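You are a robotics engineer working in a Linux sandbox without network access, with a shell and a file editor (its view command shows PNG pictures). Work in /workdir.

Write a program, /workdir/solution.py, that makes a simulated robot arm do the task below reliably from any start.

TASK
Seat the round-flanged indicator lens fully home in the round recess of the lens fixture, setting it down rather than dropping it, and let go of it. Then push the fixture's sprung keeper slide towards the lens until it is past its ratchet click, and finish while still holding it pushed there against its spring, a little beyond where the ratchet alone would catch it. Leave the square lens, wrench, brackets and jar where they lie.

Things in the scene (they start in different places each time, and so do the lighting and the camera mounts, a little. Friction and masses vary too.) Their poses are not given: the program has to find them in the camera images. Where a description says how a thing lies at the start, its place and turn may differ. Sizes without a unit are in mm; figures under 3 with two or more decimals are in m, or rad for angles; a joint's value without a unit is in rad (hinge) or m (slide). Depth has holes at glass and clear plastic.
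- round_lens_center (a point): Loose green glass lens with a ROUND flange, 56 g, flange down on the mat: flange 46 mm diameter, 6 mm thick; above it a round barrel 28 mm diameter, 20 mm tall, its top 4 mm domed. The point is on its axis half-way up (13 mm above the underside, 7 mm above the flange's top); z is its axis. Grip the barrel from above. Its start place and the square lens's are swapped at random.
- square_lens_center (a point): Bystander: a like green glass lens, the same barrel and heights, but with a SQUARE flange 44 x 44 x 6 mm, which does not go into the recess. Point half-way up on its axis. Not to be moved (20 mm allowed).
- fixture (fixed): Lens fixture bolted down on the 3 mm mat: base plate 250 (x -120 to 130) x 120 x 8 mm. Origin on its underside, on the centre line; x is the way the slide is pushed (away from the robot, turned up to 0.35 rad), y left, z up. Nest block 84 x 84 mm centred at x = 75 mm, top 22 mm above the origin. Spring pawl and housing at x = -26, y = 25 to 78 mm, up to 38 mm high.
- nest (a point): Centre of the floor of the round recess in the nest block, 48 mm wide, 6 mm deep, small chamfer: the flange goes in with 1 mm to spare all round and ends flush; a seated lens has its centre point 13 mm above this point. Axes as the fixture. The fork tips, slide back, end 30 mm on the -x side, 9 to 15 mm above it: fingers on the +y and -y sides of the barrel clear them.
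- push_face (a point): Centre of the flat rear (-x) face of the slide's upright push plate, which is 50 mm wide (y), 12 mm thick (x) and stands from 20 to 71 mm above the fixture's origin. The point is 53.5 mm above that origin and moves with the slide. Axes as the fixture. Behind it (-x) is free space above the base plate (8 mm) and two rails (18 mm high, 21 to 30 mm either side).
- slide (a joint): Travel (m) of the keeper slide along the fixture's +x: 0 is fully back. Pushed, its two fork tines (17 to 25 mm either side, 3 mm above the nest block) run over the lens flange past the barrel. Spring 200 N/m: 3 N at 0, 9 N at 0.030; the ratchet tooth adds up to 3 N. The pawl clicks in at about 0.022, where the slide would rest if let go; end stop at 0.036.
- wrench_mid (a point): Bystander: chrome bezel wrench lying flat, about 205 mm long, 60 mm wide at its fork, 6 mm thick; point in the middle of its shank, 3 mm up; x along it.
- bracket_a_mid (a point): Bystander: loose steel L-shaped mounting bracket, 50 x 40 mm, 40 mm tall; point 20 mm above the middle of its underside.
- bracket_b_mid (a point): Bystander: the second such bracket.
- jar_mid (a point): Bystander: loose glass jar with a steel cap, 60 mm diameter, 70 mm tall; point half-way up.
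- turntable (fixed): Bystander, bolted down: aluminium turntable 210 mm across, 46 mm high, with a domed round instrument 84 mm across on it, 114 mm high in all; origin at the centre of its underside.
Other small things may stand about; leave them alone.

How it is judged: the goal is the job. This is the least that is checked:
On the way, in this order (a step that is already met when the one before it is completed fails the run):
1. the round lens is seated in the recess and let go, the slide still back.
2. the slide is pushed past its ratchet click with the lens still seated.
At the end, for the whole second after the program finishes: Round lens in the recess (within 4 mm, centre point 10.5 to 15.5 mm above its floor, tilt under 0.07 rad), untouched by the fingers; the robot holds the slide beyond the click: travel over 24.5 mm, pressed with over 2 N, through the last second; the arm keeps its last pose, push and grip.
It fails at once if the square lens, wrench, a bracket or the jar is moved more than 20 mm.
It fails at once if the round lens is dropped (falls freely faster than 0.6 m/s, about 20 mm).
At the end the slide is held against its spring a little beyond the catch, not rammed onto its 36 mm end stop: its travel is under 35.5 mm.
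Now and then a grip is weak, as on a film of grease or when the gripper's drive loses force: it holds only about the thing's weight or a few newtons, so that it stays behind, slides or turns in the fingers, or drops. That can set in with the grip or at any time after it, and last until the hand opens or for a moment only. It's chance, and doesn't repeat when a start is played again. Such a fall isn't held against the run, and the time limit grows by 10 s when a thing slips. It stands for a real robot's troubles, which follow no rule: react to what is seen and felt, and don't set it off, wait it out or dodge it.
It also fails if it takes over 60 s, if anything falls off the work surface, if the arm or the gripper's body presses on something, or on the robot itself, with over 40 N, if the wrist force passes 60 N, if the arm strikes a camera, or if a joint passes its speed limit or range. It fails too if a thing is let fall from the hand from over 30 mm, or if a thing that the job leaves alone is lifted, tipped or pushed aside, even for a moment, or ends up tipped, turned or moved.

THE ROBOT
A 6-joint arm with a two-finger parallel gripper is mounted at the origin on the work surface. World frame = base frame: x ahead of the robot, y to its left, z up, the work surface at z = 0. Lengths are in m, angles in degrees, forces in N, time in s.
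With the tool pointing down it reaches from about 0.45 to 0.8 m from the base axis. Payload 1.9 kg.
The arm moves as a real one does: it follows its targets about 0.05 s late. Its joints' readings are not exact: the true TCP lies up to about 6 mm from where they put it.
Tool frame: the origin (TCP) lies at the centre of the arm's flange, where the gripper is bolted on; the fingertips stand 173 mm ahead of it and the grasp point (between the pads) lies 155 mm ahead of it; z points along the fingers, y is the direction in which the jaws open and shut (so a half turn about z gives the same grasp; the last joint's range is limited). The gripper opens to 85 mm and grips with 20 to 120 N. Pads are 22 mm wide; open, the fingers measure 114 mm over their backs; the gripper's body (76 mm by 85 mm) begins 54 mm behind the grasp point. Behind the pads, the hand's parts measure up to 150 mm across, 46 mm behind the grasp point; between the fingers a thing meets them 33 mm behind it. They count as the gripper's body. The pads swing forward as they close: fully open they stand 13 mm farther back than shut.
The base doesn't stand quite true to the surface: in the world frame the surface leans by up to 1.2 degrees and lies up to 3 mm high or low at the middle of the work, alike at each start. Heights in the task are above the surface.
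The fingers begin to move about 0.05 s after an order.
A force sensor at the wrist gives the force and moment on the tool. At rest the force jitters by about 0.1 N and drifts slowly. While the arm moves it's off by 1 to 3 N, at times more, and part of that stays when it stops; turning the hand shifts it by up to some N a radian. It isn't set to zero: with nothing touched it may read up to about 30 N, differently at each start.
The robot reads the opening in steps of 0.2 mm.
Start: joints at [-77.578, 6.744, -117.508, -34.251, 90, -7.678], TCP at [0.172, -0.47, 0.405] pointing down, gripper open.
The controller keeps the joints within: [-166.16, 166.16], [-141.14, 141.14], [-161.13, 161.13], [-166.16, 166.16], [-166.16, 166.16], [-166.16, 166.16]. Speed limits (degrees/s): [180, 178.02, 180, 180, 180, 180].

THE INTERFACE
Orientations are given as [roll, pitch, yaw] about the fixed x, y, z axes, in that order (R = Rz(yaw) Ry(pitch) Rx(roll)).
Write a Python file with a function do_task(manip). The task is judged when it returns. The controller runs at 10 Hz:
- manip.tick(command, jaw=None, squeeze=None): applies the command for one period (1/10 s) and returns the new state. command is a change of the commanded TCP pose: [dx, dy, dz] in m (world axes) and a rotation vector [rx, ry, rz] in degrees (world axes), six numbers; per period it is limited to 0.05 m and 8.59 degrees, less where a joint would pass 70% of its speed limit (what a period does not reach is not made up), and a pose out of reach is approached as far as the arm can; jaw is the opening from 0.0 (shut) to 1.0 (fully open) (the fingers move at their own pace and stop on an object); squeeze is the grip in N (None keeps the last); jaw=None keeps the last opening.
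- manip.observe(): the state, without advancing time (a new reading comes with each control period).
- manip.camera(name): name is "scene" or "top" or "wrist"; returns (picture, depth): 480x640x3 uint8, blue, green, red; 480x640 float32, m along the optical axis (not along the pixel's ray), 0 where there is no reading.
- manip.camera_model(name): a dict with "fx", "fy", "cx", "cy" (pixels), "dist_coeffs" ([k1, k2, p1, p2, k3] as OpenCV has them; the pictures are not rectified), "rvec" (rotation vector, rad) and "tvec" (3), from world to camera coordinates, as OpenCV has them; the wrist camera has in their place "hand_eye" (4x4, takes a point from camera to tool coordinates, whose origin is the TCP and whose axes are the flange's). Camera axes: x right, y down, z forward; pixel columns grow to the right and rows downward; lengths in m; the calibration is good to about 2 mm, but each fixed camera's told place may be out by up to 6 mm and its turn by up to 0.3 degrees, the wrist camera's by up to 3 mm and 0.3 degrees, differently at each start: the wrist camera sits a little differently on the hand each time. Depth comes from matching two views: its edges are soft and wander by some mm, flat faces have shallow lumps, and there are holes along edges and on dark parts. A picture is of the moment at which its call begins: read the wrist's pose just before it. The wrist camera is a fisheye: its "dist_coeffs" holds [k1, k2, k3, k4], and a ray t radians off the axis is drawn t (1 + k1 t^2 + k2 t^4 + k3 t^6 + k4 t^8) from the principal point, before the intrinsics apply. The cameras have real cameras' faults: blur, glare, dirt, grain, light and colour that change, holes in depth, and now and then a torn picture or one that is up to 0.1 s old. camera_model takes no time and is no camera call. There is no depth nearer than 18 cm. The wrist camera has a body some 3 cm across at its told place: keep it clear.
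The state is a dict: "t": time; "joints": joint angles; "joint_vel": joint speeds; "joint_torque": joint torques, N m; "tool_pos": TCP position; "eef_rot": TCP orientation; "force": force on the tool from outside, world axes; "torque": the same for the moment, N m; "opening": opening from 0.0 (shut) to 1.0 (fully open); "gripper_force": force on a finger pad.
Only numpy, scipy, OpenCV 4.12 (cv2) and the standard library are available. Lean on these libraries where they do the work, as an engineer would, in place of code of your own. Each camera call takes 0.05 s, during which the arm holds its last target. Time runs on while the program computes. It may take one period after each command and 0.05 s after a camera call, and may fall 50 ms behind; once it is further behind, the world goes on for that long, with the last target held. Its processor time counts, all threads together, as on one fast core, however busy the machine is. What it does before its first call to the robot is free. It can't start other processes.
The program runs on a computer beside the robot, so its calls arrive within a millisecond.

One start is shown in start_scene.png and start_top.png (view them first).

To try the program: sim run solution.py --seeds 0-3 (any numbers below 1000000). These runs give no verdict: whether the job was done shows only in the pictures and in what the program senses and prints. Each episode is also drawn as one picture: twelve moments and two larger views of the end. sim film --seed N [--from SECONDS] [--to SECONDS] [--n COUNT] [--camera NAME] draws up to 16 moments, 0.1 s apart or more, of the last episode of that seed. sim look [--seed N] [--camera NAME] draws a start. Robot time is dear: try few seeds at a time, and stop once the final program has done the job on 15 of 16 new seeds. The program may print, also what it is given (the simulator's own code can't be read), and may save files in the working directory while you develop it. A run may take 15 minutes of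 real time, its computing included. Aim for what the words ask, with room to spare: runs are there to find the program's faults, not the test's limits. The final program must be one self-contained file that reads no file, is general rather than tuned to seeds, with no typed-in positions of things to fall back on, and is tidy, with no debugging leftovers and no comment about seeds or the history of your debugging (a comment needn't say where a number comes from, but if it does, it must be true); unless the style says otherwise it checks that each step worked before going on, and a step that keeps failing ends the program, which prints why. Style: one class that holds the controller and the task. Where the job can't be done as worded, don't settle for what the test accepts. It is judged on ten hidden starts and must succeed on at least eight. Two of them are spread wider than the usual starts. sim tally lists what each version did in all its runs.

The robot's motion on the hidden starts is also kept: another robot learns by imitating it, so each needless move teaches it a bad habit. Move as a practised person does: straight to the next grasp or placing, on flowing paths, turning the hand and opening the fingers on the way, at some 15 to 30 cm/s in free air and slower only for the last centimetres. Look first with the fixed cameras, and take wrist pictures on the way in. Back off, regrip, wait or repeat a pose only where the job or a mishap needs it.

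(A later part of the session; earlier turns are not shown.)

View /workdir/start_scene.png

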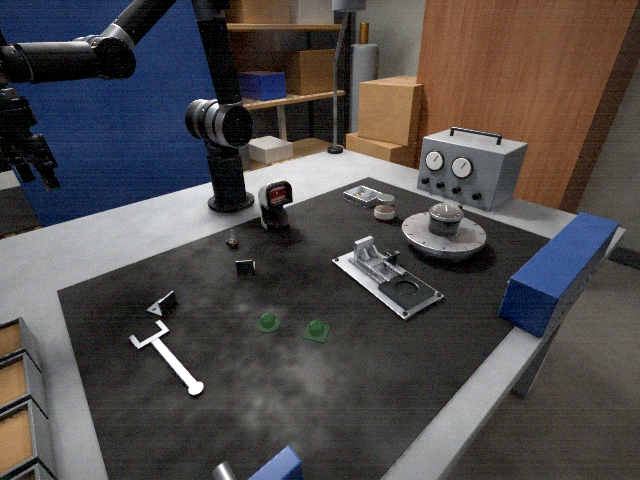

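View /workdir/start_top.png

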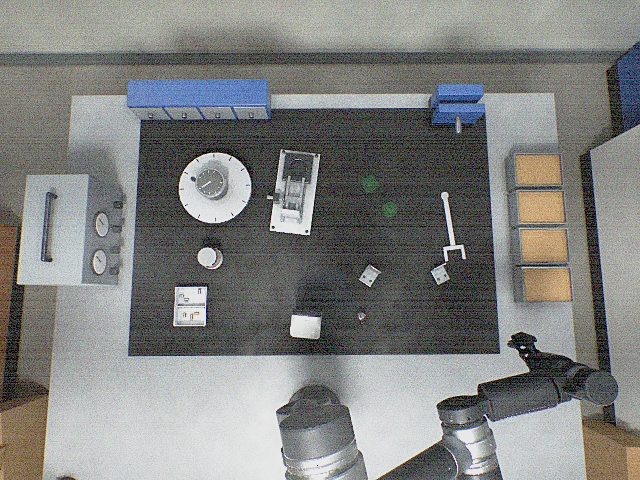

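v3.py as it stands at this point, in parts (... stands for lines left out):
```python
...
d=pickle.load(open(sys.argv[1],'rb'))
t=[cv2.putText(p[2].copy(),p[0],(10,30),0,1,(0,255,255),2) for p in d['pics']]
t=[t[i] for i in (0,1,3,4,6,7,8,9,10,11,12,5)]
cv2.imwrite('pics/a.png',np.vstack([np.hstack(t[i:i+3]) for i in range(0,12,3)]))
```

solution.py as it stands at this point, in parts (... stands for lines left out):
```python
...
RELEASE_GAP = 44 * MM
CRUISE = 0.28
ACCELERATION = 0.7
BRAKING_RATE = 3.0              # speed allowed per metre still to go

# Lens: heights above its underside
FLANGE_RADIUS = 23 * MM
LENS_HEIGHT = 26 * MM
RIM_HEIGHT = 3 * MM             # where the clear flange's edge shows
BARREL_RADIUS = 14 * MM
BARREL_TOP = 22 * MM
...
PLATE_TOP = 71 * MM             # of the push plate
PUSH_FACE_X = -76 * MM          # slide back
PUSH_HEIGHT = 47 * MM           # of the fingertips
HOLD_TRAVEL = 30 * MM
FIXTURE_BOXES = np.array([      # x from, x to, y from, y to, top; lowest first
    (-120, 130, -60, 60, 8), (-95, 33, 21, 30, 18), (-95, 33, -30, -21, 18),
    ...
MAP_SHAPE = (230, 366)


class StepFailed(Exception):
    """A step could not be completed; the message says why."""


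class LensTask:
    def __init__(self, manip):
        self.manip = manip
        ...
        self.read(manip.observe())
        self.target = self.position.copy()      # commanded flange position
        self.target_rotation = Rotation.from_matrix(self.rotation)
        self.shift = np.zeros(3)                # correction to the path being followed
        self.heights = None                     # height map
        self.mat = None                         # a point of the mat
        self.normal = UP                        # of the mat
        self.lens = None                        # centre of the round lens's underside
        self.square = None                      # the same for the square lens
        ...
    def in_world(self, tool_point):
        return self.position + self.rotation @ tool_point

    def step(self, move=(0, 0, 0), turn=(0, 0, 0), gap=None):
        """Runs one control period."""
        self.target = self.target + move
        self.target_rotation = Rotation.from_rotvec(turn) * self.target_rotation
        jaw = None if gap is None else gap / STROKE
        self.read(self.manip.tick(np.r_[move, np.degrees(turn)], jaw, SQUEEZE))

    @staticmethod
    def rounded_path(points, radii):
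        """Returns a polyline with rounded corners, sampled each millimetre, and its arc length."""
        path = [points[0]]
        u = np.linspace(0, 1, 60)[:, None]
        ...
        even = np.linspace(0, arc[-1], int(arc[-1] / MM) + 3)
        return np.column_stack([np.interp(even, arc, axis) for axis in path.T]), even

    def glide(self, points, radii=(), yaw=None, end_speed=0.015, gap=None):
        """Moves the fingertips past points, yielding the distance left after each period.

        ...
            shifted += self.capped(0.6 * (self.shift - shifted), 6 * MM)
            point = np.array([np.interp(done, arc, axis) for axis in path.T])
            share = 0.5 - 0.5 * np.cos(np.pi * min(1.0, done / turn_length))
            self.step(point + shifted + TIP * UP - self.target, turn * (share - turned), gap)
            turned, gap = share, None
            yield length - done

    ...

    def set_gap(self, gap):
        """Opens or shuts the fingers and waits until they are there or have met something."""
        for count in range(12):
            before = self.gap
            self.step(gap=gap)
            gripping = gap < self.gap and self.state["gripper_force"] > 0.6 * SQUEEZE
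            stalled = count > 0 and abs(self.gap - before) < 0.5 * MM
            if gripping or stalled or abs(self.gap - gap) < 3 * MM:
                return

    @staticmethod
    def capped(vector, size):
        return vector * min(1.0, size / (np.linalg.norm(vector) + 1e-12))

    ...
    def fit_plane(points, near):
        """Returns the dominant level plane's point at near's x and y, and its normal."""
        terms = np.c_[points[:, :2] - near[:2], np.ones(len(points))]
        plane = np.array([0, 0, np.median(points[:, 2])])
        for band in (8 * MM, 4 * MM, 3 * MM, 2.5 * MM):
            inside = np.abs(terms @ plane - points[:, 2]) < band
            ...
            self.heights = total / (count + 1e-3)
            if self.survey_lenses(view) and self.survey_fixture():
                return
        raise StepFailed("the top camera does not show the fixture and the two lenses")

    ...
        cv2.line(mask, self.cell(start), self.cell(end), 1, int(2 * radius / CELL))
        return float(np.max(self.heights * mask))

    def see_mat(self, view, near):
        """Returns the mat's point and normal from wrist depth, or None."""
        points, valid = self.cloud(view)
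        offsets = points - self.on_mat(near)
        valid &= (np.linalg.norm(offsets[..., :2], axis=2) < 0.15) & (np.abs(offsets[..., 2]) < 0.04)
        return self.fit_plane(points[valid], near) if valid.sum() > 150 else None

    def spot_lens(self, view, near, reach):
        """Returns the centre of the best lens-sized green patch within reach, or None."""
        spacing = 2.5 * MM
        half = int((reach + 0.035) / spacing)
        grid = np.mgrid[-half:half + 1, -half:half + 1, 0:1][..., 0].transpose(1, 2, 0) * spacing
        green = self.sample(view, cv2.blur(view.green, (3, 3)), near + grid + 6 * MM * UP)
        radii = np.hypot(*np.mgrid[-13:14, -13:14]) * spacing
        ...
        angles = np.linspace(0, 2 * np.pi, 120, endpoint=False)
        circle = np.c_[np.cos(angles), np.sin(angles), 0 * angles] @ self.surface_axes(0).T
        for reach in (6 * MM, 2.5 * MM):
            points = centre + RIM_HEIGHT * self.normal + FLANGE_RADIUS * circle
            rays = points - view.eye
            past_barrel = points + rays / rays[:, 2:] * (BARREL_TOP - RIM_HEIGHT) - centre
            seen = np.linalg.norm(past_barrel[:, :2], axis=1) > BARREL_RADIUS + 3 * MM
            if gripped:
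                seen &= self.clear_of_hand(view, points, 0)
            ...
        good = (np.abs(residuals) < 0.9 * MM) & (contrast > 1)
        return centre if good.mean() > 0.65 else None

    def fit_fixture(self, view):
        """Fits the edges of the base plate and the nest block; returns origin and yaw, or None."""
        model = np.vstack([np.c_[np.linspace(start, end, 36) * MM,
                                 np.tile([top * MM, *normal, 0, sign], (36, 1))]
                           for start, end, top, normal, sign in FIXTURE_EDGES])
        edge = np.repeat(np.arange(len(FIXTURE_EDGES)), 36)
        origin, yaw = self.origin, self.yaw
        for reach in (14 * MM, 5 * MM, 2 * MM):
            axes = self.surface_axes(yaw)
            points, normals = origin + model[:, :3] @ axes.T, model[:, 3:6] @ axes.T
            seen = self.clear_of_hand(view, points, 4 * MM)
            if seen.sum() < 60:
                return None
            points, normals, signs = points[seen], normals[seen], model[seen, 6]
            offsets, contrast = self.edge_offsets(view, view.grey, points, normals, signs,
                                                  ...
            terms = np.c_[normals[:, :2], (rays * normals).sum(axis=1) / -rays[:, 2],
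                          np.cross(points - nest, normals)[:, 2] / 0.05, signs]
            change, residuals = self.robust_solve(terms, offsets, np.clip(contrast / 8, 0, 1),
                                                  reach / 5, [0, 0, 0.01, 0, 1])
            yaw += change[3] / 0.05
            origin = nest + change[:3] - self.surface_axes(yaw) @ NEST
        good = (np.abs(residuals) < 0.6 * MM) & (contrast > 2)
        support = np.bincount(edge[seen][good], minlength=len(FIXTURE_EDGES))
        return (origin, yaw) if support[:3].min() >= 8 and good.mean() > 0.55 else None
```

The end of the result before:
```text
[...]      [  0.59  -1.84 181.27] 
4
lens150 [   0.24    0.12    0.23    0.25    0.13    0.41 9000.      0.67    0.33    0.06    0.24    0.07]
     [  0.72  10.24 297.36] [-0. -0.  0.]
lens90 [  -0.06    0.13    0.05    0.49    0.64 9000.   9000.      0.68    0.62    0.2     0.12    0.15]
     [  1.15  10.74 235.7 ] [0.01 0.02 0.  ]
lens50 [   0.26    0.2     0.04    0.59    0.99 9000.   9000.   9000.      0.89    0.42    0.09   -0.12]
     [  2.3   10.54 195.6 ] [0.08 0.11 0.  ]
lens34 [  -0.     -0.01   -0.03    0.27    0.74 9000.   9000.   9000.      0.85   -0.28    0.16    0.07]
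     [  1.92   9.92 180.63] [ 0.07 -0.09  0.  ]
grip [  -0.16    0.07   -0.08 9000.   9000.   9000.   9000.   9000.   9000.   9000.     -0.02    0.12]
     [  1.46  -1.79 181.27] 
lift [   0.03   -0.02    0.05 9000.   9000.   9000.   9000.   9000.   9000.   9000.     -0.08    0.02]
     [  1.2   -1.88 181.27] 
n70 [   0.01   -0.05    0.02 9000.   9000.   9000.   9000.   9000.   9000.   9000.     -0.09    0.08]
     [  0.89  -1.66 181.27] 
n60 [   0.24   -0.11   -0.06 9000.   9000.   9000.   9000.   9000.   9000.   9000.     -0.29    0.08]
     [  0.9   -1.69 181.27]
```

```bash
cd /workdir; python3 - <<'E'
s=open('solution.py').read()
s=s.replace('''class StepFailed(Exception):
    """A step could not be completed; the message says why."""


''','').replace("StepFailed","RuntimeError")
s=s.replace("RIM_HEIGHT = 3 * MM             # where the clear flange's edge shows","RIM_HEIGHT = (4 * MM, 6 * MM)    # where the flange's edge shows, on the near and the far side")
s=s.replace('''            points = centre + RIM_HEIGHT * self.normal + FLANGE_RADIUS * circle
            rays = points - view.eye
            past_barrel = points + rays / rays[:, 2:] * (BARREL_TOP - RIM_HEIGHT) - centre
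''','''            points = centre + FLANGE_RADIUS * circle
            near_side = ((view.eye - points) * circle).sum(axis=1, keepdims=True) > 0
            height = np.where(near_side, *RIM_HEIGHT)
            points += height * self.normal
            rays = points - view.eye
            past_barrel = points + rays / rays[:, 2:] * (BARREL_TOP - height) - centre
''')
s=s.replace("BRAKING_RATE = 3.0 ","BRAKING_RATE = 2.6 ")
s=s.replace("np.median(points[:, 2])])","np.percentile(points[:, 2], 35)])")
s=s.replace("""        self.heights = None                     # height map
""","""        self.heights = None                     # height map
        self.map_corner = MAP_CORNER
""")
s=s.replace('''    @staticmethod
    def cell(point):
        return tuple(int(k) for k in np.rint((point[:2] - MAP_CORNER) / CELL)[::-1])''','''    def cell(self, point):
        return tuple(int(k) for k in np.rint((point[:2] - self.map_corner) / CELL)[::-1])''')
a=s.index("    def see_mat");b=s.index("    def spot_lens")
s=s[:a]+'''    def see_mat(self, view, near):
        """Updates the mat's plane from wrist depth; tells whether there was enough of it."""
        points, valid = self.cloud(view)
        offsets = points - self.on_mat(near)
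        valid &= np.linalg.norm(offsets[..., :2], axis=2) < 0.15
        valid &= np.abs(offsets[..., 2]) < 0.04
        if valid.sum() < 300:
            return False
        self.mat, self.normal = self.fit_plane(points[valid], near)
        return True

'''+s[b:]
s=s.replace('''    def fit_fixture(self, view):
        """Fits the edges of the base plate and the nest block; returns origin and yaw, or None."""
''','''    def see_fixture(self, view):
        """Updates the fixture's pose from the edges of its base plate and nest block."""
''').replace('''        origin, yaw = self.origin, self.yaw
        for reach''','''        height_known = self.see_mat(view, self.origin)
        origin, yaw = self.on_mat(self.origin), self.yaw
        for reach''').replace('''            if seen.sum() < 60:
                return None''','''            if seen.sum() < 60:
                return False''').replace("[0, 0, 0.01, 0, 1])","[0, 0, 1e4 if height_known else 0.3, 0, 1])").replace('''        return (origin, yaw) if support[:3].min() >= 8 and good.mean() > 0.55 else None
''','''        if support[:3].min() < 8 or good.mean() < 0.55:
            return False
        self.origin, self.yaw = origin, yaw
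        return True
''')
s+='''
    def resting(self, point):
        """Returns where a lens at point's x and y rests: on the mat, on the fixture, or leaning."""
        local = (self.on_mat(point) - self.origin) @ self.surface_axes(self.yaw)
        dx, dy = np.mgrid[-22:23:2, -22:23:2] * MM
        distance = np.hypot(dx, dy)
        relief = self.fixture_relief(local[0] + dx, local[1] + dy)
        rise = (relief - relief[11, 11]) * FLANGE_RADIUS / (FLANGE_RADIUS + distance)
        return self.on_mat(point) + (relief[11, 11] + rise[distance < 22 * MM].max()) * UP

    def see_lens(self, view, reach=0.03):
        """Updates the loose round lens's place from a wrist picture."""
        self.see_mat(view, self.lens)
        centre = self.spot_lens(view, self.resting(self.lens), reach)
        if centre is not None:
            centre = self.fit_lens(view, self.resting(centre))
        if centre is not None:
            self.lens = self.resting(centre)
        return centre is not None

    def see_held_lens(self, view):
        """Returns the gripped lens in the tool frame, taking its distance as known, or None."""
        centre = self.fit_lens(view, self.in_world(self.held), gripped=True)
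        return None if centre is None else (centre - self.position) @ self.rotation

    def follow_slip(self, view):
        """A lens that shifts in the picture has slid along the fingers: updates how far."""
        seen = self.see_held_lens(view)
        if seen is not None and abs(seen[0] - self.held[0]) > 1.2 * MM:
            eye = (view.eye - self.position) @ self.rotation
            self.held[2] = eye[2] + (seen[2] - eye[2]) * (self.held[0] - eye[0]) / (seen[0] - eye[0])

    @staticmethod
    def agree(sightings, tolerance):
        """Tells whether the last two sightings match, as they do not after a stale picture."""
        return len(sightings) > 1 and np.linalg.norm(sightings[-1] - sightings[-2]) < tolerance

    # ------------------------------------------------------------------ the task

    def run(self):
        self.survey()
        for attempt in range(5):
            if attempt:
                self.find_lens_again()
            if attempt and self.lens_offset() < SEATED_WITHIN:
                mishap = None
            else:
                mishap = self.reach_lens(first=not attempt) or self.grip() or self.carry() or self.seat()
            mishap = mishap or self.go_behind_slide()
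            if not mishap:
                self.push_slide()
                return
            print(f"{self.state['t']:.1f} s: {mishap}")
        raise RuntimeError("the lens could not be seated in five tries")

    def lens_offset(self):
        return np.linalg.norm((self.lens - self.on_fixture(NEST))[:2])

    def holding(self):
        return BARREL_GAP[0] < self.gap < BARREL_GAP[1]

    def grasp_yaw(self):
        """Returns the yaw nearest the fixture's that leaves the fingers room beside the lens."""
        tips = self.lens[2] - self.on_mat(self.lens)[2] + GRIP_HEIGHT

        def cost(turn):
            across = np.array([-np.sin(self.yaw + turn), np.cos(self.yaw + turn), 0])
            tallest = max(self.highest(self.lens + side * 0.033 * across,
                                       self.lens + side * 0.040 * across, 0.013) for side in (-1, 1))
            return max(0.0, tallest - tips) + 2 * MM * abs(turn)

        return self.yaw + min(np.linspace(-np.pi / 2, np.pi / 2, 13), key=cost)

    def reach_lens(self, first):
        """Brings the open fingers down around the barrel. Like each step, returns any mishap."""
        start, sightings, rest = self.lens, [], None
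        top = min(0.15, self.target[2] - TIP - start[2])
        marks = [0.125, 0.07]
        for left in self.glide([start + top * UP, start + GRIP_HEIGHT * UP], [(0.3, 0.6 * top)],
                               self.grasp_yaw(), gap=APPROACH_GAP):
            if first and 0.02 < left < marks[0] and not self.agree(sightings, 2.5 * MM):
                marks = marks[1:] or marks
                if self.see_lens(self.look()):
                    sightings.append(self.lens)
                    self.shift = self.lens - start
            if left < 0.03:
                if first and not sightings:
                    return "the round lens is not where the top camera saw it"
                rest = self.force if rest is None else rest
                if self.force[2] - rest[2] > 10:
                    self.step(3 * MM * UP)
                    break
        if first:
            self.origin, self.square = self.origin + self.shift, self.square + self.shift
            self.map_corner = self.map_corner + self.shift[:2]
        return None

    def grip(self):
        self.set_gap(0.0)
        if not self.holding():
            return "the fingers did not close on the barrel"
        self.held = (self.lens - self.position) @ self.rotation
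        self.held[1] = 0.0
        for _ in range(3):
            seen = self.see_held_lens(self.look())
            if seen is not None:
                self.held = seen
                break
        return None

    def tips_for(self, lens_point):
        """Returns where the fingertips are when the held lens is at lens_point."""
        hand = Rotation.from_euler("xyz", [np.pi, 0, self.yaw])
        return lens_point - hand.apply(self.held - TIP * UP)

    def carry(self):
        """Carries the lens to just above the recess, sighting the fixture on the way down."""
        def hover():
            return self.tips_for(self.on_fixture(NEST) + (RECESS_DEPTH + 5 * MM) * UP)

        def sight():
            view = self.look()
            self.follow_slip(view)
            if self.see_fixture(view):
                sightings.append(self.on_fixture(NEST))

        start, end, sightings, marks = self.target - TIP * UP, hover(), [], [0.05, 0.022]
        height = self.mat[2] + GRIP_HEIGHT + max(0.058, self.highest(start, end, 0.045) + 0.02)
        corners = [np.r_[start[:2], height], np.r_[end[:2], height], end]
        for left in self.glide(corners, [(0.03, 0.045), (0.04, 0.022)], self.yaw, end_speed=0.02):
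            if not self.holding():
                return "the lens slipped out of the fingers"
            self.lens = self.in_world(self.held)
            if left < marks[0] and not self.agree(sightings, 1 * MM):
                marks = marks[1:] or marks
                sight()
                self.shift = hover() - end
        for _ in range(4):
            if not self.agree(sightings, 1 * MM):
                self.step(self.capped(hover() + TIP * UP - self.target, 5 * MM))
                sight()
        if not sightings:
            self.seat()
            raise RuntimeError("the wrist camera does not show the fixture")
        return None

    def lower(self, goal):
        """Lowers the lens onto goal until it bears; returns its height above goal and the force."""
        rest = self.force
        for _ in range(30):
            error = goal - self.in_world(self.held)
            felt = self.force - rest
            if felt[2] > 3.5 or error[2] > 6 * MM or not self.holding():
                break
            drop = 2.0 * MM if np.linalg.norm(error[:2]) < 1.5 * MM else 0.5 * MM
            steer = 0.5 * error[:2] if np.linalg.norm(felt[:2]) < 1.5 else 0.1 * MM * felt[:2]
            self.step(np.r_[self.capped(steer, 3 * MM), -drop])
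        return -error[2], felt

    def seat(self):
        """Sets the lens down in the recess and lets go."""
        nest = self.on_fixture(NEST)
        height, felt = self.lower(nest)
        self.lens = self.in_world(self.held)
        if not self.holding():
            return "the lens slipped out of the fingers"
        self.set_gap(RELEASE_GAP)
        return None if height < 3 * MM else "the lens did not go home"

    def find_lens_again(self):
        raise RuntimeError("todo")

    def go_behind_slide(self):
        """Lifts off the lens, checking its seat, and swings the shut fingers behind the slide."""
        over = PLATE_TOP + 16 * MM
        behind = PUSH_FACE_X - PAD_HALF_WIDTH
        start = self.target - TIP * UP
        points = [np.r_[start[:2], max(start[2] + MM, self.origin[2] + over)],
                  self.on_fixture([behind - 20 * MM, 0, over]),
                  self.on_fixture([behind - 20 * MM, 0, PUSH_HEIGHT]),
                  self.on_fixture([behind - 8 * MM, 0, PUSH_HEIGHT])]
        checked = shut = False
        for _ in self.glide(points, [(0.04, 0.06), (0.025, 0.02), (0.015, 0.01)], self.yaw, 0.03):
            if not checked:
                view = self.look()
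                self.see_fixture(view)
                centre = self.fit_lens(view, self.on_fixture(NEST))
                print("check", centre is not None and (centre - self.on_fixture(NEST)) * 1e3)
                checked = True
            if not shut and self.position[2] - TIP > self.origin[2] + NEST[2] + LENS_HEIGHT + 0.01:
                self.jaw, shut = 0.0, True
        return None

    def push_slide(self):
        """Meets the push plate, pushes it past the click and stays there."""
        ahead = self.surface_axes(self.yaw)[:, 0]

        def advance():
            return (self.in_world(TIP * UP) - self.origin) @ ahead + PAD_HALF_WIDTH - PUSH_FACE_X

        rest = self.force
        for _ in range(40):
            print(round(advance() * 1e3, 2), round((rest - self.force) @ ahead, 2))
            self.step(min(2.5 * MM, HOLD_TRAVEL - advance()) * ahead)
            if advance() > HOLD_TRAVEL - 1 * MM or (rest - self.force) @ ahead > 20:
                break
        for _ in range(3):
            self.step()
        print(round(advance() * 1e3, 2), round((rest - self.force) @ ahead, 2))
        self.look()


def do_task(manip):
    try:
        LensTask(manip).run()
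    except RuntimeError as reason:
        print(f"Stopped: {reason}")
'''
# jaw as state
s=s.replace('''turn=(0, 0, 0), gap=None):''','''turn=(0, 0, 0)):''').replace('''        jaw = None if gap is None else gap / STROKE
''','').replace("np.degrees(turn)], jaw, SQUEEZE","np.degrees(turn)], self.jaw / STROKE, SQUEEZE")
s=s.replace("end_speed=0.015, gap=None","end_speed=0.015").replace("turn * (share - turned), gap)","turn * (share - turned))").replace("turned, gap = share, None","turned = share")
s=s.replace('''        for count in range(12):
            before = self.gap
            self.step(gap=gap)''','''        self.jaw = gap
        for count in range(12):
            before = self.gap
            self.step()''').replace(", gap=APPROACH_GAP):","):").replace("        marks = [0.125, 0.07]\n","        marks = [0.125, 0.07]\n        self.jaw = APPROACH_GAP\n")
s=s.replace("        self.shift = np.zeros(3)                #","        self.jaw = STROKE                       # commanded gap between the pads\n        self.shift = np.zeros(3)                #")
s=s.replace("HOLD_TRAVEL =","SEATED_WITHIN = 1.8 * MM\nHOLD_TRAVEL =")
open('solution.py','w').write(s)
E
cat > tail.py <<'E'


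import pickle, os
np.set_printoptions(linewidth=200,suppress=True,precision=2)
class Rec:
    def __init__(s,m): s.m=m;s.ev=[];s.models={}
    def camera_model(s,n): s.models[n]=s.m.camera_model(n);return s.models[n]
    def observe(s): r=s.m.observe();s.ev.append(('obs',r));return r
    def camera(s,n): r=s.m.camera(n);s.ev.append(('cam',n,r));return r
    def tick(s,c,j=None,q=None):
        j=hook(s,j);r=s.m.tick(c,j,q);s.ev.append(('tick',np.array(c),j,r));return r
def hook(s,j): return j
def trace(name,fn):
    o=getattr(LensTask,name)
    def w(self,*a,**k):
        r=o(self,*a,**k);print(f"{self.state['t']:.2f} {name}",fn(self,r));return r
    setattr(LensTask,name,w)
trace('survey',lambda s,r:(s.lens*1e3,s.on_fixture(NEST)*1e3,round(s.yaw,3)))
trace('see_lens',lambda s,r:(r,s.lens*1e3))
trace('see_fixture',lambda s,r:(r,s.on_fixture(NEST)*1e3,round(float(s.yaw),3)))
trace('see_held_lens',lambda s,r:r is not None and r*1e3)
trace('lower',lambda s,r:(round(float(r[0])*1e3,2),r[1],(s.in_world(s.held)-s.on_fixture(NEST))*1e3))
_do=do_task
def do_task(m):
    r=Rec(m)
    try: _do(r)
    finally:
        k=len([f for f in os.listdir('data') if f.startswith('run')]);print('log',k)
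        pickle.dump((r.models,r.ev),open(f'data/run{k}.pkl','wb'))
E
cat solution.py tail.py > dev.py; sim run dev.py --seeds 0-1 | sed 's/array//g'
```

```text
seed 0: ran (5.27 s, 0.12 s of it while the program computed)
  peaks (forces smoothed over 0.04 s; joint_speed as a share of its limit): {'wrist_N': 6.29, 'joint_speed': 0.2}
  printed:
    0.00 survey (([ 607.21, -186.25,    3.32]), ([558.34,  93.25,  19.59]), np.float64(-0.35))
    2.17 see_lens (False, ([ 607.21, -186.25,    3.32]))
    2.42 see_lens (True, ([ 602.78, -187.67,    7.93]))
    2.57 see_lens (True, ([ 601.94, -187.56,    7.88]))
    3.62 see_held_lens [  1.84   1.31 183.52]
    4.0 s: the lens slipped out of the fingers
    Stopped: todo
    log 1
seed 1: ran (12.05 s, 0.1 s of it while the program computed)
  peaks (forces smoothed over 0.04 s; joint_speed as a share of its limit): {'wrist_N': 18.3, 'joint_speed': 0.35}
  printed:
    0.00 survey (([ 676.06, -189.04,    1.02]), ([636.99, 112.85,  18.59]), np.float64(0.325))
    2.35 see_lens (True, ([ 680.49, -198.31,    8.29]))
    2.60 see_lens (True, ([ 680.88, -198.43,    8.38]))
    3.75 see_held_lens [ -0.67  -1.74 184.24]
    5.30 see_held_lens [ -1.36  -1.77 184.24]
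    5.30 see_fixture (True, ([637.38, 102.99,  24.  ]), 0.303)
    5.65 see_held_lens [ -1.27  -1.75 184.24]
    5.65 see_fixture (True, ([638.83, 103.55,  23.83]), 0.305)
    5.80 see_held_lens [ -1.13  -1.73 184.24]
    5.80 see_fixture (True, ([639.12, 103.63,  23.91]), 0.305)
    6.85 lower (-0.14, ([-1.57,  0.17, 10.22]), ([-0.07,  0.  , -0.14]))
    7.15 see_fixture (True, ([639.23, 103.65,  24.18]), 0.306)
    check [-0.13  0.03  0.  ]
    -9.7 0.0
    -5.5 0.62
    -3.58 0.62
    -1.31 0.6
    1.16 0.14
    3.52 3.41
    5.98 4.46
    8.54 4.85
    10.86 10.2
    13.22 11.22
    15.65 12.91
    18.08 13.74
    20.73 11.12
    23.26 7.21
    25.74 8.0
    28.21 8.23
    31.35 9.0
    log 0
seed 0 drawn, picture: /workdir/pics/film_11_0.png
seed 1 drawn, picture: /workdir/pics/film_11_1.png
2 run
```

View /workdir/pics/film_11_1.png

```bash
cd /workdir; cat > lg.py <<'E'
import pickle,sys,numpy as np,cv2
np.set_printoptions(linewidth=220,suppress=True,precision=1)
M,ev=pickle.load(open(f'data/run{sys.argv[1]}.pkl','rb'));t0,t1=map(float,sys.argv[2:4]);ims=[];t=0
for e in ev:
    if e[0]=='tick':
        s=e[3];t=s['t']
        if t0<=t<=t1: print(f"{t:.2f}",e[1][:3]*1e3,s['tool_pos']*1e3,'F',s['force'],'M',s['torque']*1e3,round(s['opening']*85,1),round(s['gripper_force'],1))
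    if e[0]=='cam' and e[1]=='wrist':
        ims.append(cv2.putText(cv2.resize(e[2][0][130:370,200:440],(480,480),interpolation=cv2.INTER_CUBIC),f'{t:.2f}',(5,25),0,.8,(0,255,255),2))
while len(ims)%4: ims.append(ims[0]*0)
cv2.imwrite('pics/a.png',np.vstack([np.hstack(ims[i:i+4]) for i in range(0,len(ims),4)]))
E
python3 lg.py 1 2 9; cp pics/a.png pics/b.png; python3 lg.py 0 2.9 13;  sim film --seed 0 --from 3.2 --to 5.2 --n 12 --camera wrist
```

View /workdir/pics/a.png

View /workdir/pics/b.png

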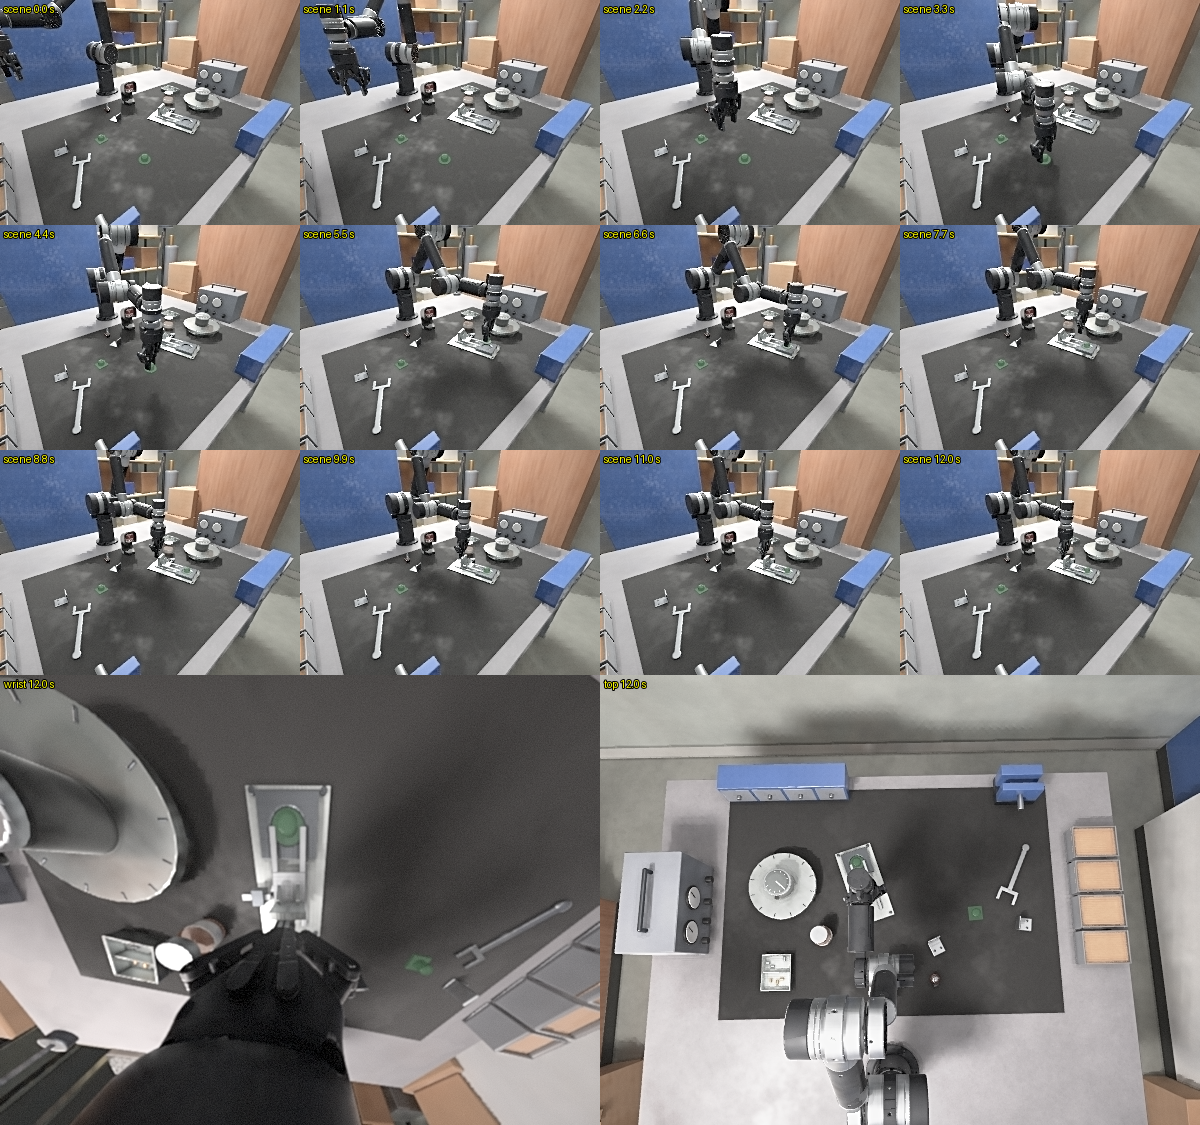

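```text
2.07 [ 20.5  13.4 -13.6] [ 561.1 -215.1  305.9] F [-0.9  3.6 -8.9] M [76.6 96.1 26.8] 56.0 0.0
2.17 [ 18.1  11.8 -16.9] [ 580.6 -202.5  290.8] F [-1.7  4.3 -9. ] M [81.7 74.3 30.8] 56.0 0.0
2.32 [ 12.1   7.9 -18.7] [ 595.1 -192.9  272.6] F [-2.4  5.  -6.2] M [ 37.7 146.2  28.1] 56.0 0.0
2.42 [  5.2   3.4 -18.8] [ 604.2 -187.6  255.2] F [-0.4  4.7 -8.5] M [84.3 39.2 37. ] 56.0 0.0
2.57 [ -2.2  -0.6 -13.2] [ 606.5 -185.9  238.3] F [-0.8  4.1 -7.5] M [89.1 63.9 25.8] 56.0 0.0
2.72 [ -1.6  -0.3 -11.1] [ 605.  -185.3  228.1] F [-0.8  5.3 -8.8] M [96.5 89.  35.3] 56.0 0.0
2.82 [-0.6 -0.1 -8.6] [ 603.6 -185.4  216.9] F [-1.1  4.7 -9.2] M [92.2 95.  33.3] 56.0 0.0
2.92 [-0.3 -0.  -6.6] [ 602.6 -186.1  207.2] F [-0.7  4.4 -9.4] M [ 82.3 107.5  30.5] 56.0 0.0
3.02 [-0.1 -0.  -5.2] [ 602.3 -186.8  201.3] F [-1.6  3.4 -8.4] M [71.  98.9 34.6] 56.0 0.0
3.12 [-0.  -0.  -3.9] [ 602.  -187.2  196.9] F [-1.   4.3 -9.2] M [76.2 86.1 32.3] 56.0 0.0
3.22 [-0.  -0.  -3.2] [ 601.8 -187.3  193.4] F [-1.4  3.9 -8.6] M [90.4 76.3 33.1] 56.0 0.0
3.32 [-0.  -0.  -0.5] [ 601.6 -187.4  191.2] F [-1.2  4.  -9.2] M [82.8 89.2 35.9] 56.0 0.0
3.42 [0. 0. 0.] [ 601.6 -187.4  191.1] F [-1.3  4.3 -8.9] M [102.3  60.8  32.1] 50.1 0.0
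3.52 [0. 0. 0.] [ 601.6 -187.4  191.1] F [-1.3  4.4 -9. ] M [ 78.8 102.7  39.5] 35.3 0.0
3.62 [0. 0. 0.] [ 601.6 -187.5  191.4] F [-4.3  5.3 -4.3] M [259.  644.3  32.9] 25.7 39.1
3.77 [0. 0. 7.] [ 601.7 -187.5  193.1] F [ -1.2   4.2 -10.3] M [74.8 96.1 34.4] 25.7 39.4
3.87 [ 0.  0. 14.] [ 601.9 -187.6  203. ] F [ -0.7   4.6 -10.4] M [ 93.2 101.2  27.9] 27.4 2.5
3.97 [-0.3  1.7 17.5] [ 602.2 -187.7  221.2] F [-1.4  4.2 -9.5] M [87.  99.7 44.7] 18.1 0.0
2.95 [ 0.1 -0.2 -8.9] [ 680.5 -197.   215.3] F [ 0.6 -0.8 -2.5] M [ -1.2  30.5 -12.1] 56.0 0.0
3.05 [ 0.1 -0.1 -6.9] [ 680.8 -197.2  207.6] F [ 1.4 -1.1 -2.8] M [-3.9 25.5  0.1] 56.0 0.0
3.15 [ 0.  -0.  -4.9] [ 681.  -197.3  202.3] F [ 1.7 -0.4 -2. ] M [-8.5 13.2  1.5] 56.0 0.0
3.25 [ 0.  -0.  -3.7] [ 681.1 -197.3  198.4] F [ 1.8 -0.1 -2.7] M [-10.2  28.  -20.6] 56.0 0.0
3.35 [ 0.  -0.  -3.1] [ 681.2 -197.3  195.3] F [ 1.1 -0.8 -2.4] M [ 20.   26.2 -11.6] 56.0 0.0
3.45 [ 0.  -0.  -1.3] [ 681.2 -197.3  192.8] F [ 1.5 -0.3 -2.1] M [ 10.1  20.8 -11. ] 56.0 0.0
3.55 [0. 0. 0.] [ 681.2 -197.3  192.2] F [ 1.7 -0.1 -2.5] M [10.1 36.5 -2. ] 50.1 0.0
3.65 [0. 0. 0.] [ 681.1 -197.7  192.2] F [ 1.7 -0.4 -2.6] M [-3.3 25.2 -6. ] 35.3 0.0
3.75 [0. 0. 0.] [ 681.2 -198.2  192.6] F [-0.2  0.6  0.6] M [172.6 392.4 -14.8] 25.6 39.2
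3.90 [0. 0. 7.] [ 681.2 -198.3  194. ] F [ 1.2 -0.4 -3.7] M [ 8.2 16.9 -0.5] 25.6 39.3
4.00 [ 0.  0. 14.] [ 681.2 -198.7  203.6] F [ 1.  -0.2 -4.8] M [ -4.3  33.7 -12. ] 25.6 39.3
4.10 [-0.2  1.7 17.5] [ 681.4 -198.8  222.8] F [ 1.1 -0.4 -3.1] M [-11.2  13.5  -5.2] 25.6 39.3
4.20 [-1.   8.1 10.9] [ 680.6 -197.   240.9] F [ 1.6 -1.9 -1.6] M [-80.8   6.8  -9. ] 25.6 39.3
4.30 [-1.6 12.7  6. ] [ 678.6 -186.6  248.6] F [ 2.5 -1.  -2.5] M [-42.9  36.6  -2.5] 25.6 39.3
4.40 [-2.3 18.6  2.5] [ 676.2 -168.9  249.3] F [ 1.2 -0.3 -1.8] M [-17.3  31.9   3.6] 25.6 39.3
4.50 [-3.3 25.7  0.1] [ 673.4 -145.2  249.2] F [ 1.7 -0.1 -1.9] M [-38.9  13.5 -21.4] 25.6 39.3
4.60 [-3.5 27.8  0. ] [ 670.  -117.4  248.7] F [ 2.8 -1.1 -1.9] M [ -2.7  20.7 -13.2] 25.6 39.3
4.70 [-3.5 27.9  0. ] [666.5 -89.  248.6] F [ 2.8 -1.8 -4. ] M [ -2.4  13.3 -13.4] 25.6 39.3
4.80 [-3.5 27.9  0. ] [663.  -60.9 248.7] F [ 1.4 -0.8 -2.3] M [-12.2  12.9 -11.4] 25.6 39.3
4.90 [-3.5 27.8  0. ] [659.5 -33.1 248.7] F [ 1.5 -0.4 -3.1] M [ 8.4  9.  -2.1] 25.6 39.3
5.00 [-3.5 27.8  0. ] [656.   -5.3 248.7] F [ 0.8 -1.2 -2. ] M [ 10.    9.8 -16.3] 25.6 39.3
5.10 [-3.2 25.5  0. ] [652.6  21.6 248.7] F [ 1.5  0.1 -3.1] M [ 16.5  14.  -21.1] 25.6 39.3
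5.20 [-2.8 21.8  0. ] [649.5  45.4 248.7] F [ 1.1 -0.3 -2.7] M [ 18.6  22.3 -18.6] 25.6 39.3
5.30 [-2.3 18.  -0.4] [647.1  65.2 248.7] F [ 1.1 -0.9 -2.6] M [24.2 31.1  0.2] 25.6 39.3
5.45 [-4.3 13.4 -4.1] [644.5  80.  249.1] F [ 2.3 -1.4 -2.9] M [-68.1 -19.5 -22.3] 25.6 39.3
5.55 [-2.2  9.1 -5.5] [640.9  91.  246. ] F [ 2.1 -0.6 -2. ] M [23.8 46.5  9.4] 25.6 39.3
5.65 [-1.   4.7 -6.4] [639.3  98.4 238.9] F [ 2.1 -0.1 -3.4] M [ 29.   34.5 -12.6] 25.6 39.3
5.80 [ 0.5  1.8 -5.9] [638.8 100.9 230.6] F [ 1.7 -0.6 -2.5] M [-31.6  28.9  -1.9] 25.6 39.3
5.95 [ 0.4  0.3 -4.5] [638.8 101.5 224.3] F [ 1.  -0.4 -3. ] M [  3.9  46.7 -10.2] 25.6 39.3
6.05 [ 0.2  0.1 -3.1] [639.3 101.7 220.8] F [ 1.8 -0.9 -2.6] M [  6.5  10.1 -16.6] 25.6 39.3
6.15 [ 0.1  0.  -1. ] [639.7 101.8 218.7] F [ 1.5 -0.4 -3.2] M [11.  24.7 -6.9] 25.6 39.3
6.25 [ 0.5  0.1 -2. ] [640.2 102.  218.4] F [ 1.4 -0.2 -2.4] M [ -9.   31.6 -19.9] 25.6 39.3
6.35 [-0. -0. -2.] [640.7 102.2 216.8] F [ 1.3 -0.5 -3. ] M [-5.3 19.9 -6.7] 25.6 39.3
6.45 [-0.3 -0.1 -2. ] [640.7 102.2 214.8] F [ 1.7 -0.5 -3.1] M [13.5 29.  -5.3] 25.6 39.3
6.55 [-0.4 -0.1 -2. ] [640.8 102.2 213.4] F [ 1.5 -0.2 -2.7] M [3.7 9.6 2.1] 25.6 39.3
6.65 [-0.6 -0.1 -2. ] [640.8 102.2 212. ] F [ 1.2 -0.8 -2.6] M [-43.1  99.5 -11.2] 25.6 39.4
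6.75 [-0.7 -0.  -2. ] [639.8 102.1 209.7] F [ 1.8 -0.5 -2.6] M [ -5.2  40.8 -11.8] 25.6 39.3
6.85 [-0.2 -0.  -2. ] [639.2 102.1 208. ] F [-0.1 -0.2  7. ] M [ 37.9 350.1 -20.8] 25.6 40.3
6.95 [0. 0. 0.] [639.2 102.1 207.4] F [ 1.2 -0.3 -2. ] M [-5.8 52.5  7.5] 31.5 0.0
7.05 [0. 0. 0.] [638.9 102.1 206.5] F [ 1.8 -0.6 -2.4] M [  5.3  35.6 -10.5] 43.7 0.0
7.15 [0. 0. 7.] [638.5 102.  206.7] F [ 1.3  0.2 -3. ] M [ 0.  27.5 -8.7] 44.0 0.0
7.30 [-0. -0. 14.] [638.2 102.  216.3] F [ 1.3 -1.5 -4.2] M [ -3.1  34.6 -16.8] 44.0 0.0
7.40 [-3.5 -1.1 18.1] [636.8 101.9 233.7] F [ 1.5 -1.4 -2.4] M [-3.4 10.5 -4.5] 44.0 0.0
7.50 [-9.3 -2.8 11.5] [630.8 101.6 252.2] F [ 2.2 -1.1 -0.4] M [ -3.  -13.6 -11.8] 38.1 0.0
7.60 [-14.1  -4.3   7.1] [618.4  99.4 260.7] F [ 1.6 -0.3 -2.5] M [11.4 18.9 -5.7] 23.3 0.0
7.70 [-20.1  -6.2   3.5] [600.8  94.3 264.7] F [ 1.7 -1.1 -1.6] M [4.9 2.  2.4] 8.4 0.0
7.80 [-26.9  -8.2   0.2] [577.3  86.9 266.4] F [ 1.1 -0.9 -0.3] M [ 13.7 -17.4 -17.1] 0.0 0.0
7.90 [-26.8  -8.2  -0.2] [549.5  78.3 265.5] F [ 1.  -0.6 -1.9] M [ 1.1 35.  -7.6] 0.0 0.0
8.00 [-23.8  -7.3  -0.2] [523.8  70.3 265.2] F [ 0.6 -0.  -1.7] M [-11.7  49.5 -12.7] 0.0 0.0
8.10 [-20.2  -6.2  -0.2] [502.   63.5 265.1] F [ 0.5 -0.2 -1.8] M [-6.  40.4 -4.4] 0.0 0.0
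8.20 [-16.4  -5.   -1.6] [484.   57.8 264.6] F [ 1.5  0.7 -2.9] M [-5.4 41.3  3.1] 0.0 0.0
8.30 [-10.1  -3.1  -7.6] [470.9  53.7 261.7] F [ 0.7  0.3 -0.8] M [-9.8 40.8 -8. ] 0.0 0.0
8.40 [ -2.5  -0.8 -10.9] [464.9  51.8 254.1] F [ 1.7 -0.7 -1.3] M [ 4.9 50.  -7.2] 0.0 0.0
8.50 [  0.5   0.1 -10.2] [464.5  51.5 242.4] F [ 1.5 -0.6 -2.8] M [-15.3  45.1  -8.4] 0.0 0.0
8.60 [ 2.7  0.9 -7. ] [465.1  51.5 231.7] F [ 0.7  0.4 -3.3] M [ 0.9 51.3 -2. ] 0.0 0.0
8.70 [ 4.8  1.5 -2.7] [468.6  51.4 225.9] F [ 1.  -0.6 -3.6] M [  2.8  58.6 -18.1] 0.0 0.0
8.80 [ 3.7  1.2 -0.1] [474.7  51.4 227. ] F [ 2.1 -1.  -2.1] M [ 0.2 -6.1 -8.2] 0.0 0.0
8.90 [2.4 0.8 0. ] [478.3  52.2 228. ] F [ 1.4 -0.8 -2.5] M [ 7.1 23.5  0.3] 0.0 0.0
9.00 [2.4 0.8 0. ] [480.4  53.1 227.6] F [ 1.3 -0.7 -2.5] M [ -3.6  37.3 -11.5] 0.0 0.0
9.10 [2.4 0.8 0. ] [482.7  54.  227.1] F [ 1.4 -0.8 -2.3] M [  5.2  28.3 -22. ] 0.0 0.0
9.20 [2.4 0.8 0. ] [485.2  54.9 226.8] F [ 1.7 -0.4 -1.9] M [  1.8  17.2 -12.1] 0.0 0.0
9.30 [2.4 0.8 0. ] [487.5  55.7 226.6] F [-1.6 -0.7  1. ] M [-89.3 581.1 -14.4] -0.0 1.7
9.40 [2.4 0.8 0. ] [489.8  56.5 226.7] F [-2.6 -1.3  1.4] M [-138.2  682.3   -6.9] -0.0 2.0
9.50 [2.4 0.8 0. ] [492.3  57.3 226.7] F [-3.  -1.3  2.3] M [-133.3  755.2  -13.6] -0.0 2.2
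9.60 [2.4 0.8 0. ] [494.5  58.  226.7] F [-8.4 -2.1  7.8] M [-296.  1669.6    2.2] -0.0 5.0
9.70 [2.4 0.8 0. ] [496.8  58.7 226.7] F [-9.3 -2.9  8.8] M [-361.8 1865.6    7.7] -0.0 5.6
9.80 [2.4 0.8 0. ] [499.1  59.5 226.7] F [-10.9  -3.3  10.3] M [-393.4 2095.6    4.4] -0.0 6.3
9.90 [2.4 0.8 0. ] [501.5  60.2 226.8] F [-11.8  -3.2  10.3] M [-417.  2231.    -1.2] -0.0 6.7
10.00 [2.4 0.8 0. ] [504.   61.  226.8] F [-9.3 -2.3  7.5] M [-289.1 1844.9   -2. ] -0.0 5.3
10.10 [2.4 0.8 0. ] [506.4  61.8 226.7] F [-5.4 -1.7  4.3] M [-174.  1270.9   -0.1] -0.0 3.7
10.20 [2.4 0.8 0. ] [508.8  62.6 226.7] F [-6.2 -1.7  5.3] M [-210.4 1360.4   -9.6] -0.0 4.0
10.30 [2.4 0.8 0. ] [511.1  63.3 226.7] F [-6.3 -2.3  5.3] M [-211.5 1437.4   -6.8] -0.0 4.2
10.40 [1.7 0.5 0. ] [513.2  64.  226.8] F [-7.  -1.9  5.4] M [-204.4 1476.9    2.7] -0.0 4.4
10.50 [0. 0. 0.] [514.1  64.3 226.8] F [-7.2 -1.8  5.6] M [-201.5 1505.7   -0.7] -0.0 4.4
10.60 [0. 0. 0.] [514.1  64.3 226.8] F [-7.2 -1.8  5.6] M [-221.9 1512.5   -4.6] -0.0 4.4
10.70 [0. 0. 0.] [514.1  64.3 226.8] F [-7.2 -1.8  5.6] M [-204.6 1521.9    6.5] -0.0 4.4
picture: /workdir/pics/part_0_0.png
```

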